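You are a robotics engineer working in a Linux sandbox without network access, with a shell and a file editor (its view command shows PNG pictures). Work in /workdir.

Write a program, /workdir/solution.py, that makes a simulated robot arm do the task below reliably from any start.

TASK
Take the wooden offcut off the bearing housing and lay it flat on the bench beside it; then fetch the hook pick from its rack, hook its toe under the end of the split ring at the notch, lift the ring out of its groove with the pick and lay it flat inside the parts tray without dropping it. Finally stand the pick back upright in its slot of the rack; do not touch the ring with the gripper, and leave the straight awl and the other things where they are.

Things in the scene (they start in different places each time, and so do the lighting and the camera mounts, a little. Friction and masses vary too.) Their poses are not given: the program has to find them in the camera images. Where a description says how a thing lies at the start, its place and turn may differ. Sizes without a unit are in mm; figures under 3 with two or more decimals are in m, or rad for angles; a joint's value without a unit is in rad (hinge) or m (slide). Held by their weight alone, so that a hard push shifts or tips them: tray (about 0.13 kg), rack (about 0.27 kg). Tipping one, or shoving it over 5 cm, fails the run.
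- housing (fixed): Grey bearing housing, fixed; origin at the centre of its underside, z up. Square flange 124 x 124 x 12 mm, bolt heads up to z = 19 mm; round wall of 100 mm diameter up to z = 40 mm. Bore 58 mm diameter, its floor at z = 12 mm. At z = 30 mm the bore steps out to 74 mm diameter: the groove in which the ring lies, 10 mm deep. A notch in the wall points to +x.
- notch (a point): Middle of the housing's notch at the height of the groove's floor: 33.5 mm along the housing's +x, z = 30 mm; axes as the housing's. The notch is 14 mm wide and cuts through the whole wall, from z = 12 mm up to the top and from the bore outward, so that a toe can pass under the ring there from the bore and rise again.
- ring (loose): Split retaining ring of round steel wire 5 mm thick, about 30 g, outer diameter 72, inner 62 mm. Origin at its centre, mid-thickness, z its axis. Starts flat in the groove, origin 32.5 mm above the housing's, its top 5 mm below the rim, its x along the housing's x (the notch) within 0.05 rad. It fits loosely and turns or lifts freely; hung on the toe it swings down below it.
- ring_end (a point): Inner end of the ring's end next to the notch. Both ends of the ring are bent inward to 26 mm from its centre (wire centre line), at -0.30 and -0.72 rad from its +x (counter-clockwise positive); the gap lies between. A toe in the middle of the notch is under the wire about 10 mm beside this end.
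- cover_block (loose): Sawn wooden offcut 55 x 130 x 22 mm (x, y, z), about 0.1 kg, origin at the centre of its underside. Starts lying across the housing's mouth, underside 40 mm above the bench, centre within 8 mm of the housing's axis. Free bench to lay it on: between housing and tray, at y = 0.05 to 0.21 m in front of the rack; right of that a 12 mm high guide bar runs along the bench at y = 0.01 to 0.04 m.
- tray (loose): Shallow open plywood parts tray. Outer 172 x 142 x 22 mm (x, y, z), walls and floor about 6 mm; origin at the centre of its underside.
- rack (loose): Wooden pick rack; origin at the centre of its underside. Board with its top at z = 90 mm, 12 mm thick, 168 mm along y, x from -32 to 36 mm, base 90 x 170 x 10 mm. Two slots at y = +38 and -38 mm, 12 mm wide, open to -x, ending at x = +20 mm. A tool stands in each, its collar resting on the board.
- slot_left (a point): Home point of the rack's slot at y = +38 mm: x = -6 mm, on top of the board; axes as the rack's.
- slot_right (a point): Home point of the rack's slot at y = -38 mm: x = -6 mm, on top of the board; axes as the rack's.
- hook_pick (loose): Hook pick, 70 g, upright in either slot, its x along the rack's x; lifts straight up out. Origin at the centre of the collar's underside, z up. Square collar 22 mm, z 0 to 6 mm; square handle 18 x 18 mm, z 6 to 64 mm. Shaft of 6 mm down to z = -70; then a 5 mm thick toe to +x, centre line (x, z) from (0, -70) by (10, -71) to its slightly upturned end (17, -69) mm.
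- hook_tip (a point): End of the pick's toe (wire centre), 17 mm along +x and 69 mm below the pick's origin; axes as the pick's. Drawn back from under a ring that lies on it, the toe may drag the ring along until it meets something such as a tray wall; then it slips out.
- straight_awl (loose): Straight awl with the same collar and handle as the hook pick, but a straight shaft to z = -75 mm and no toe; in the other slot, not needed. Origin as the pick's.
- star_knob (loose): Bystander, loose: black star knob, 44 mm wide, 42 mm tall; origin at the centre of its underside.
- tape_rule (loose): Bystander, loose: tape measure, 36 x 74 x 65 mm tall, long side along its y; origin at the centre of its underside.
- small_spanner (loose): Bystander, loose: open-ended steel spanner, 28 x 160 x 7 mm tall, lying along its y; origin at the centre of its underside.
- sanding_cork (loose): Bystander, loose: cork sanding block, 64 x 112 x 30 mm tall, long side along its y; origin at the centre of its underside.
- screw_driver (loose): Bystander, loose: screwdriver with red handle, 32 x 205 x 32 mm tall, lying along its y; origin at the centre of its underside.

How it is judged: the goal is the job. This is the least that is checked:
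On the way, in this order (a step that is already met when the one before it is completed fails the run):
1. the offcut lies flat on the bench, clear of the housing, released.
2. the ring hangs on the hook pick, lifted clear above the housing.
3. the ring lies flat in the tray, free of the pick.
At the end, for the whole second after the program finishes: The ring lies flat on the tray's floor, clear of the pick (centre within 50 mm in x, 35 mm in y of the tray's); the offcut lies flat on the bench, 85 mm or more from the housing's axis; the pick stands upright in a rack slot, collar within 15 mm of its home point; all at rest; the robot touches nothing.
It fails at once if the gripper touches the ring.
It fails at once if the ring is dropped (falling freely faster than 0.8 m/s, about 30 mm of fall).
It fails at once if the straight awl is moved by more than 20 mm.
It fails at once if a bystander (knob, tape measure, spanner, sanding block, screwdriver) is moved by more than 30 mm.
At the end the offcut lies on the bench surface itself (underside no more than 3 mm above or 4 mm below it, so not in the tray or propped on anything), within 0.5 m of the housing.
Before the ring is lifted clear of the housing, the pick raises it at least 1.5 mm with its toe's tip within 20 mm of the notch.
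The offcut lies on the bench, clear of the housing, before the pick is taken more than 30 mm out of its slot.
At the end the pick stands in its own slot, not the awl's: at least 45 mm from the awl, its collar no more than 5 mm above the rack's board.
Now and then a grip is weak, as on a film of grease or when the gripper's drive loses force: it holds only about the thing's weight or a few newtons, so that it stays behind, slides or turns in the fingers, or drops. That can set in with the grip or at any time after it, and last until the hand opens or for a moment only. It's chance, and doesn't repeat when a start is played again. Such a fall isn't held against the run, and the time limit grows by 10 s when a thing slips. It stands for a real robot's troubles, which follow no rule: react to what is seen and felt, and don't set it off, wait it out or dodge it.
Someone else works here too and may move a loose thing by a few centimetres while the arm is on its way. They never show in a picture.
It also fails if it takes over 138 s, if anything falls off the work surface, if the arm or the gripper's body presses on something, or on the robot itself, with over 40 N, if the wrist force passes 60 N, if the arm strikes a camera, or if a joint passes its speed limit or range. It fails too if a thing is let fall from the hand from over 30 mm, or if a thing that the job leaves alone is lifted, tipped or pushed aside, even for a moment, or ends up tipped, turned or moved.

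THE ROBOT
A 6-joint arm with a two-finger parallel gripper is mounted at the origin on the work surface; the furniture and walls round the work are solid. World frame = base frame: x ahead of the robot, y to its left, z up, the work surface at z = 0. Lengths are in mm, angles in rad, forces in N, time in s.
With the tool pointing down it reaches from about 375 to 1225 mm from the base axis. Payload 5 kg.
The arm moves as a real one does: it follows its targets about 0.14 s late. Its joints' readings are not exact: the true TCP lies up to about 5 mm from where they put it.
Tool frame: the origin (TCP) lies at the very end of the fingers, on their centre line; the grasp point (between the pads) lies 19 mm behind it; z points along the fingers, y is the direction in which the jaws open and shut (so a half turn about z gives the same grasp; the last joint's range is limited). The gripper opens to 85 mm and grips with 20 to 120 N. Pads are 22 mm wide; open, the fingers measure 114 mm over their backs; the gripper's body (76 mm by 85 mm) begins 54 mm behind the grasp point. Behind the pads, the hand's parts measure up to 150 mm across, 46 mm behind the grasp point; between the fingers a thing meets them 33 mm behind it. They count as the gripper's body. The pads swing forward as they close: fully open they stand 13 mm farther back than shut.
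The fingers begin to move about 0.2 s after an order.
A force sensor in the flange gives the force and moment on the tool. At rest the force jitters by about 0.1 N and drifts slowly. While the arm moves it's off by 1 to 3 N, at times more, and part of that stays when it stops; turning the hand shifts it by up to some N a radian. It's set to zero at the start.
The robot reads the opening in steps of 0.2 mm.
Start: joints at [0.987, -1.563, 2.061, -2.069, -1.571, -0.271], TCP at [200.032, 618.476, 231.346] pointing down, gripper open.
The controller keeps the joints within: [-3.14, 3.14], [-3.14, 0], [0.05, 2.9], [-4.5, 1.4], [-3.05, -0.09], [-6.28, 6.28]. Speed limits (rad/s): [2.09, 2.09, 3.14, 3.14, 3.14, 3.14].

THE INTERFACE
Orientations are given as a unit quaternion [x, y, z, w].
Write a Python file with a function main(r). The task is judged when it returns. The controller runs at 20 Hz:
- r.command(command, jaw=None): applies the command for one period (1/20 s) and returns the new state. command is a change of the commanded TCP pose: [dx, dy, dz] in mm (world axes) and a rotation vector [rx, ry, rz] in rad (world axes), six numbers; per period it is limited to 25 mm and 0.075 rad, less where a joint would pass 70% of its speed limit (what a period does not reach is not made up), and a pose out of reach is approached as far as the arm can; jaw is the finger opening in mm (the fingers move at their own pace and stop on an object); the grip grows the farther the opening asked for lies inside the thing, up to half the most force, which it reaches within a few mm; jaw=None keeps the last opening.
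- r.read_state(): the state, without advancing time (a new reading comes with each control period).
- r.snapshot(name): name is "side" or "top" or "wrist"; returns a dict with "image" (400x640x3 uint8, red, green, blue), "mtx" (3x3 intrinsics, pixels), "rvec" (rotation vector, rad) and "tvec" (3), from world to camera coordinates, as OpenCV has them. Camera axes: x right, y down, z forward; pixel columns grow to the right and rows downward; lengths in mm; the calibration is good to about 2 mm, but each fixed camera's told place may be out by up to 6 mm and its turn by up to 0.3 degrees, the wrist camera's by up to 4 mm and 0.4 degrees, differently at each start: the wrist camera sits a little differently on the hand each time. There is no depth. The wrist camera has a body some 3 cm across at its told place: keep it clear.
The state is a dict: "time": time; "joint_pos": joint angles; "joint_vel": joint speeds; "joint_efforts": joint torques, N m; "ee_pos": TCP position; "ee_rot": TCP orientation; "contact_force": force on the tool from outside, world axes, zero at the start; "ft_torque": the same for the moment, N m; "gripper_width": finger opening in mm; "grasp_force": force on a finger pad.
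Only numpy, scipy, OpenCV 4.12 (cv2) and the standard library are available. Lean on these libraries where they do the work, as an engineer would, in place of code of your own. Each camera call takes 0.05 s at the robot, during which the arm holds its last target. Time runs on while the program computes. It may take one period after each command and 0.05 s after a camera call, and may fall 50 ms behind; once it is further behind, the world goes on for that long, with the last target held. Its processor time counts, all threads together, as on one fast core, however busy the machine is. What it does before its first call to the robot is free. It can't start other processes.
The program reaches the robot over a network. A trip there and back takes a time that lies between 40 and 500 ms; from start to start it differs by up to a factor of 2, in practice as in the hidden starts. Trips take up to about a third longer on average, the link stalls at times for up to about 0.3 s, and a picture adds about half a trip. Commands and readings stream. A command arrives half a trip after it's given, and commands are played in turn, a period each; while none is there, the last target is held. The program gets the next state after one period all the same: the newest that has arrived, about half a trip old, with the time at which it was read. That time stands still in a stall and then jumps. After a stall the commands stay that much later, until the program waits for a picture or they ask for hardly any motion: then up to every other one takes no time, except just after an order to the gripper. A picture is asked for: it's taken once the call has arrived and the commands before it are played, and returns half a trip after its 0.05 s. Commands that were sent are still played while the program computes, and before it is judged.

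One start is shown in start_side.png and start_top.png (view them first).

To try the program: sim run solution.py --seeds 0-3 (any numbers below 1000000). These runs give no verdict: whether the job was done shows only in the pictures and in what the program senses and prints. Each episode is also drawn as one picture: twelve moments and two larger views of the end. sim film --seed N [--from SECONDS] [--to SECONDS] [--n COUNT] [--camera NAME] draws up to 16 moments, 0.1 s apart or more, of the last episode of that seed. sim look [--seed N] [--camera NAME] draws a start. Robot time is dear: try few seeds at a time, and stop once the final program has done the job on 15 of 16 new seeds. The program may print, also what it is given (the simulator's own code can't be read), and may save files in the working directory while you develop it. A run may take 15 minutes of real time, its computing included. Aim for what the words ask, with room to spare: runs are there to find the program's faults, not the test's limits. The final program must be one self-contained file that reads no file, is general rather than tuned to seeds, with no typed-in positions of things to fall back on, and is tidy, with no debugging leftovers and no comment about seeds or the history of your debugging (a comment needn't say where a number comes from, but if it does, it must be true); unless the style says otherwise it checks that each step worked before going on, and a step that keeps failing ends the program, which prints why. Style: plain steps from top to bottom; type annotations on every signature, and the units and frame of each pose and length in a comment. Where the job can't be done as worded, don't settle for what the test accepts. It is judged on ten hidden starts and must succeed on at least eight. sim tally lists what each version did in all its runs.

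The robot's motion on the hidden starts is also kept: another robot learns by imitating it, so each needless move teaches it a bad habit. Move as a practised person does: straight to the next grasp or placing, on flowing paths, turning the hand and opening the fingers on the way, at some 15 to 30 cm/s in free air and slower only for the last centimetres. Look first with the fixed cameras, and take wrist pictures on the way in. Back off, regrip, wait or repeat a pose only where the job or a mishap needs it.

View /workdir/start_side.png

View /workdir/start_top.png

```bash
cd /workdir; ls -la; sim --help; sim run --help; sim look --help; sim film --help; nproc; python3 -V
```

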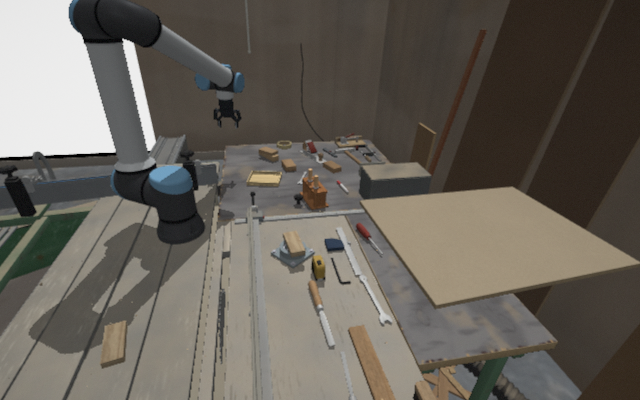

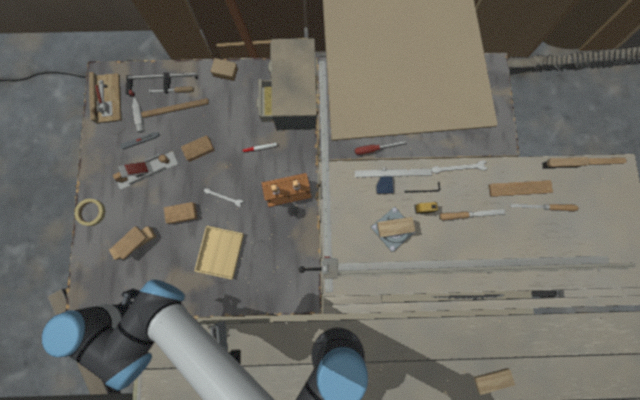

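```text
total 752
drwxr-xr-x  3 agent agent   4096 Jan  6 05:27 .
drwxr-xr-x 23 root  root    4096 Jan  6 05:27 ..
drwxr-xr-x  2 agent agent   4096 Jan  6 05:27 pics
-rw-r--r--  1 agent agent 346794 Jan  1  1970 start_side.png
-rw-r--r--  1 agent agent 409576 Jan  1  1970 start_top.png
usage: sim [-h] {run,look,film,tally} ...

positional arguments:
  {run,look,film,tally}

options:
  -h, --help            show this help message and exit
usage: sim run [-h] [--seeds SEEDS] [--film] program

positional arguments:
  program

options:
  -h, --help     show this help message and exit
  --seeds SEEDS
  --film
usage: sim look [-h] [--seed SEED] [--camera CAMERA]

options:
  -h, --help       show this help message and exit
  --seed SEED
  --camera CAMERA
usage: sim film [-h] [--seed SEED] [--from START] [--to STOP] [--n N]
                [--camera CAMERA]

options:
  -h, --help       show this help message and exit
  --seed SEED
  --from START
  --to STOP
  --n N
  --camera CAMERA
4
Python 3.13.15
```

```bash
cd /workdir; for s in 0 1 2 3; do for c in top side wrist; do sim look --seed $s --camera $c; done; done; ls pics; sim tally; python3 -c "import matplotlib; print(1)"; python3 -c "import PIL; print(1)"
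```

```text
picture: /workdir/pics/look_1.png
picture: /workdir/pics/look_2.png
picture: /workdir/pics/look_3.png
picture: /workdir/pics/look_4.png
picture: /workdir/pics/look_5.png
picture: /workdir/pics/look_6.png
picture: /workdir/pics/look_7.png
picture: /workdir/pics/look_8.png
picture: /workdir/pics/look_9.png
picture: /workdir/pics/look_10.png
picture: /workdir/pics/look_11.png
picture: /workdir/pics/look_12.png
look_1.png
look_10.png
look_11.png
look_12.png
look_2.png
look_3.png
look_4.png
look_5.png
look_6.png
look_7.png
look_8.png
look_9.png
no runs yet
1
Traceback (most recent call last):
  File "<string>", line 1, in <module>
    import matplotlib; print(1)
    ^^^^^^^^^^^^^^^^^
ModuleNotFoundError: No module named 'matplotlib'
```

```bash
cd /workdir; python3 -c "
import cv2,numpy as np
im=[cv2.imread(f'pics/look_{i}.png') for i in range(1,13)]
print([i.shape for i in im])
cv2.imwrite('m.png',np.vstack([np.hstack(im[3*i:3*i+3]) for i in range(4)]))
"
```

View /workdir/m.png

```text
[(400, 640, 3), (400, 640, 3), (400, 640, 3), (400, 640, 3), (400, 640, 3), (400, 640, 3), (400, 640, 3), (400, 640, 3), (400, 640, 3), (400, 640, 3), (400, 640, 3), (400, 640, 3)]
```

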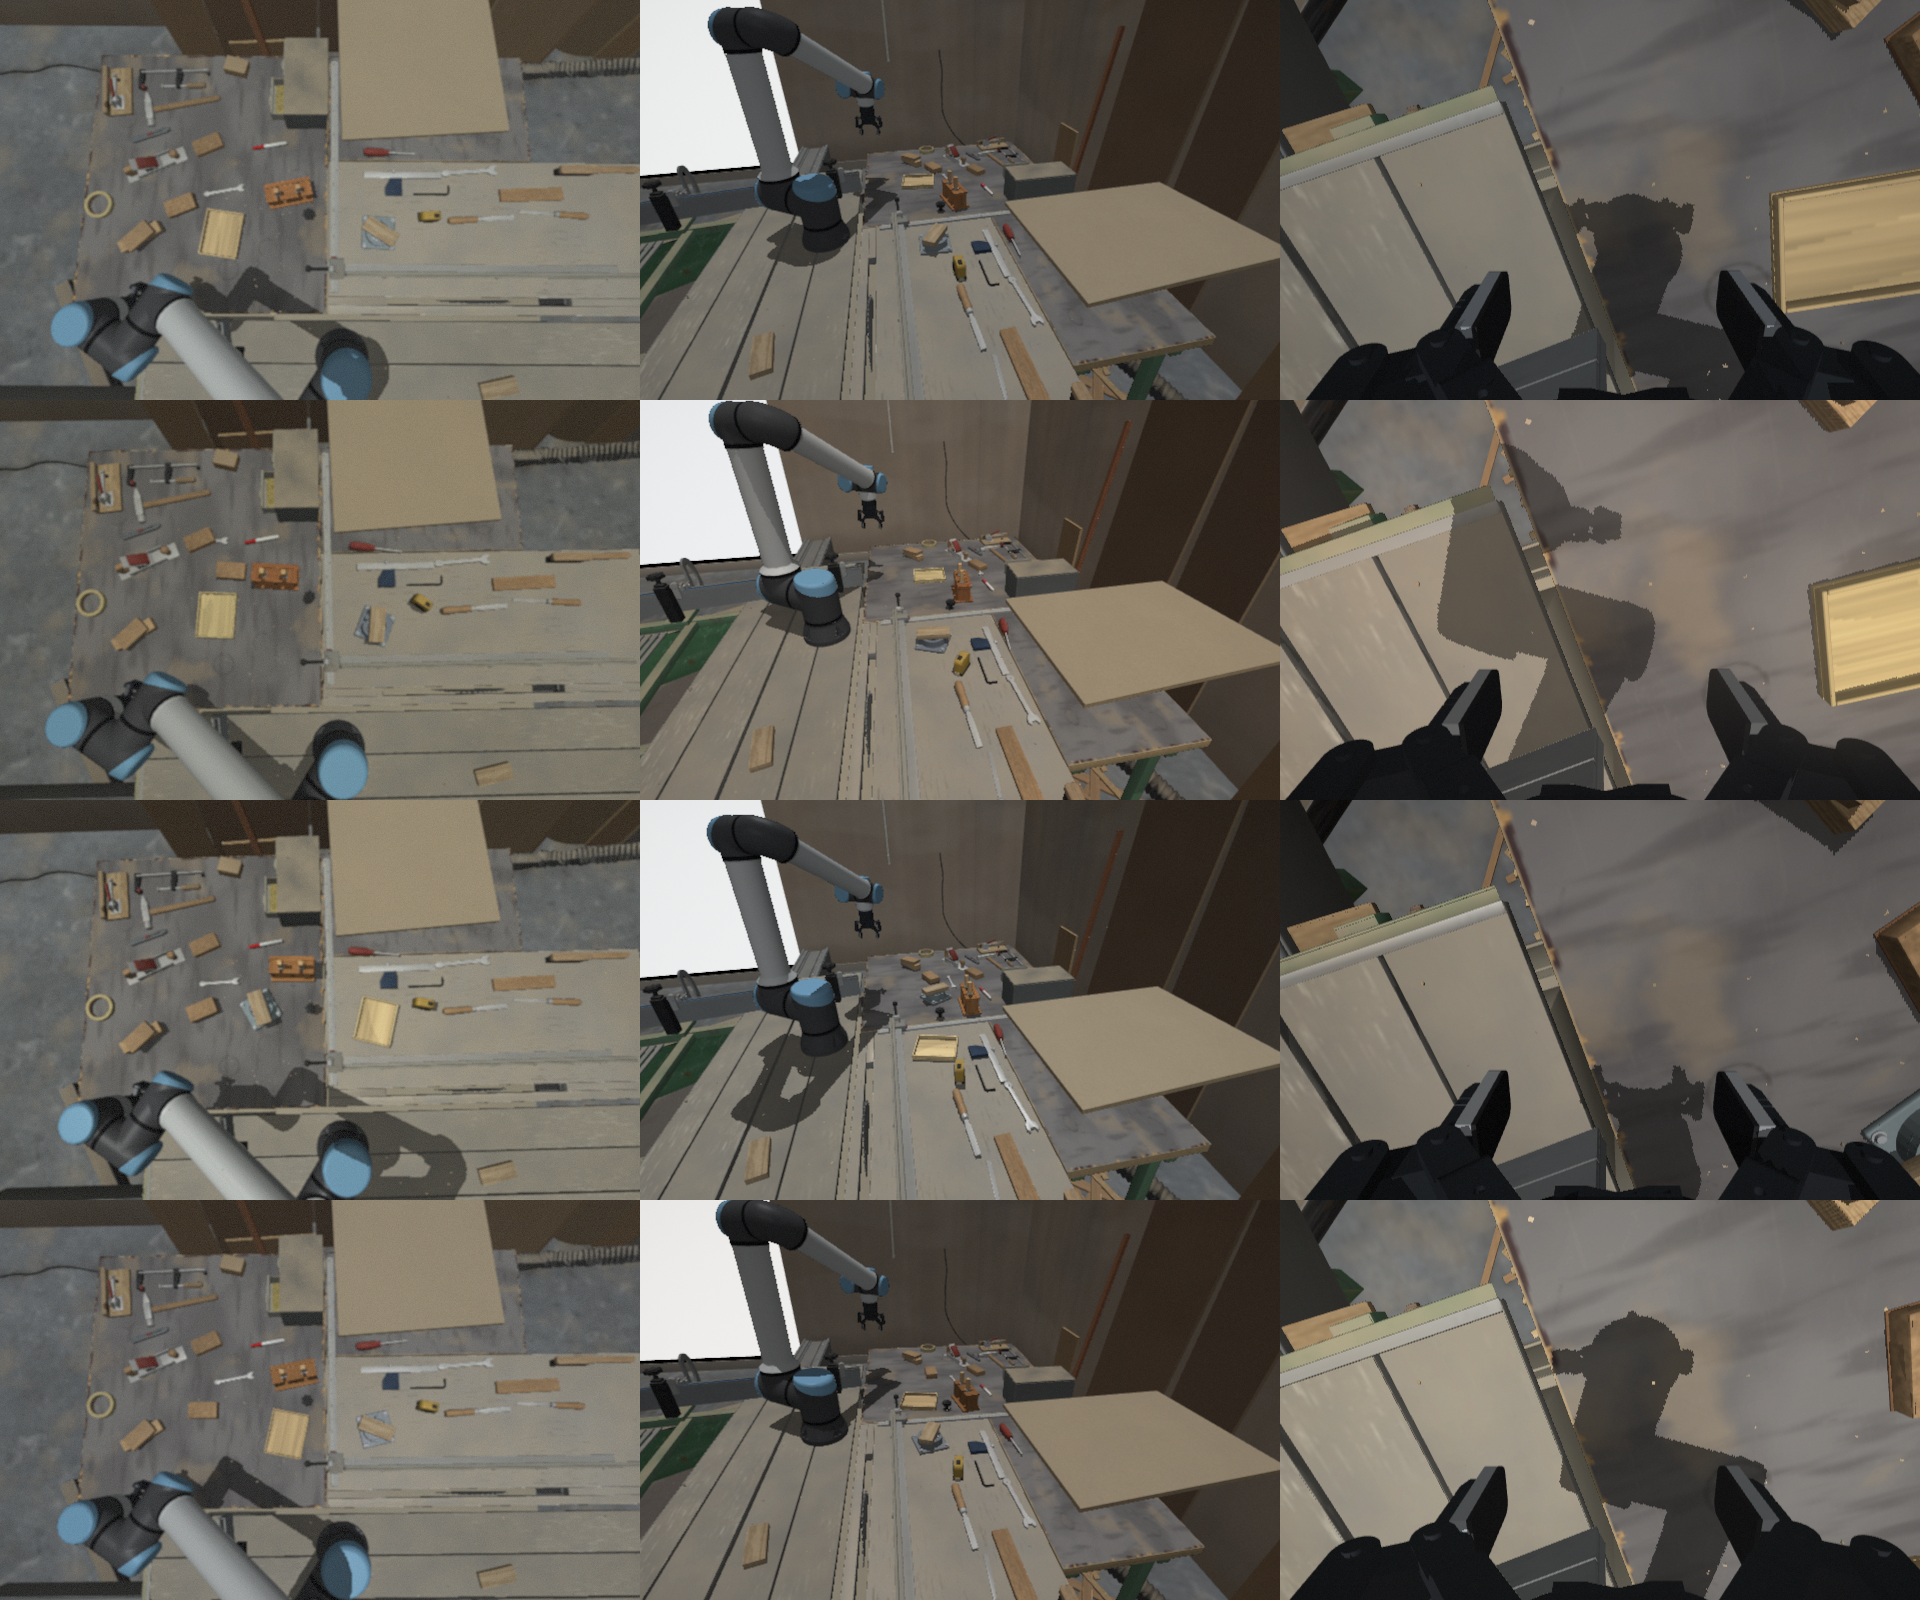

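```bash
cd /workdir; mkdir -p looks; for s in $(seq 0 39); do for c in top side; do p=$(sim look --seed $s --camera $c | awk '{print $2}'); mv $p looks/${c}_$s.png; done; done; python3 -c "
import cv2,numpy as np
for k in range(2):
  im=[cv2.resize(cv2.imread(f'looks/top_{i}.png')[130:300,160:460],None,fx=1.6,fy=1.6,interpolation=cv2.INTER_CUBIC) for i in range(20*k,20*k+20)]
  for j,i in enumerate(im): cv2.putText(i,str(20*k+j),(5,20),0,0.7,(0,255,255),2)
  cv2.imwrite(f'm{k}.png',np.vstack([np.hstack(im[4*i:4*i+4]) for i in range(5)]))
"
```

View /workdir/m0.png

View /workdir/m1.png

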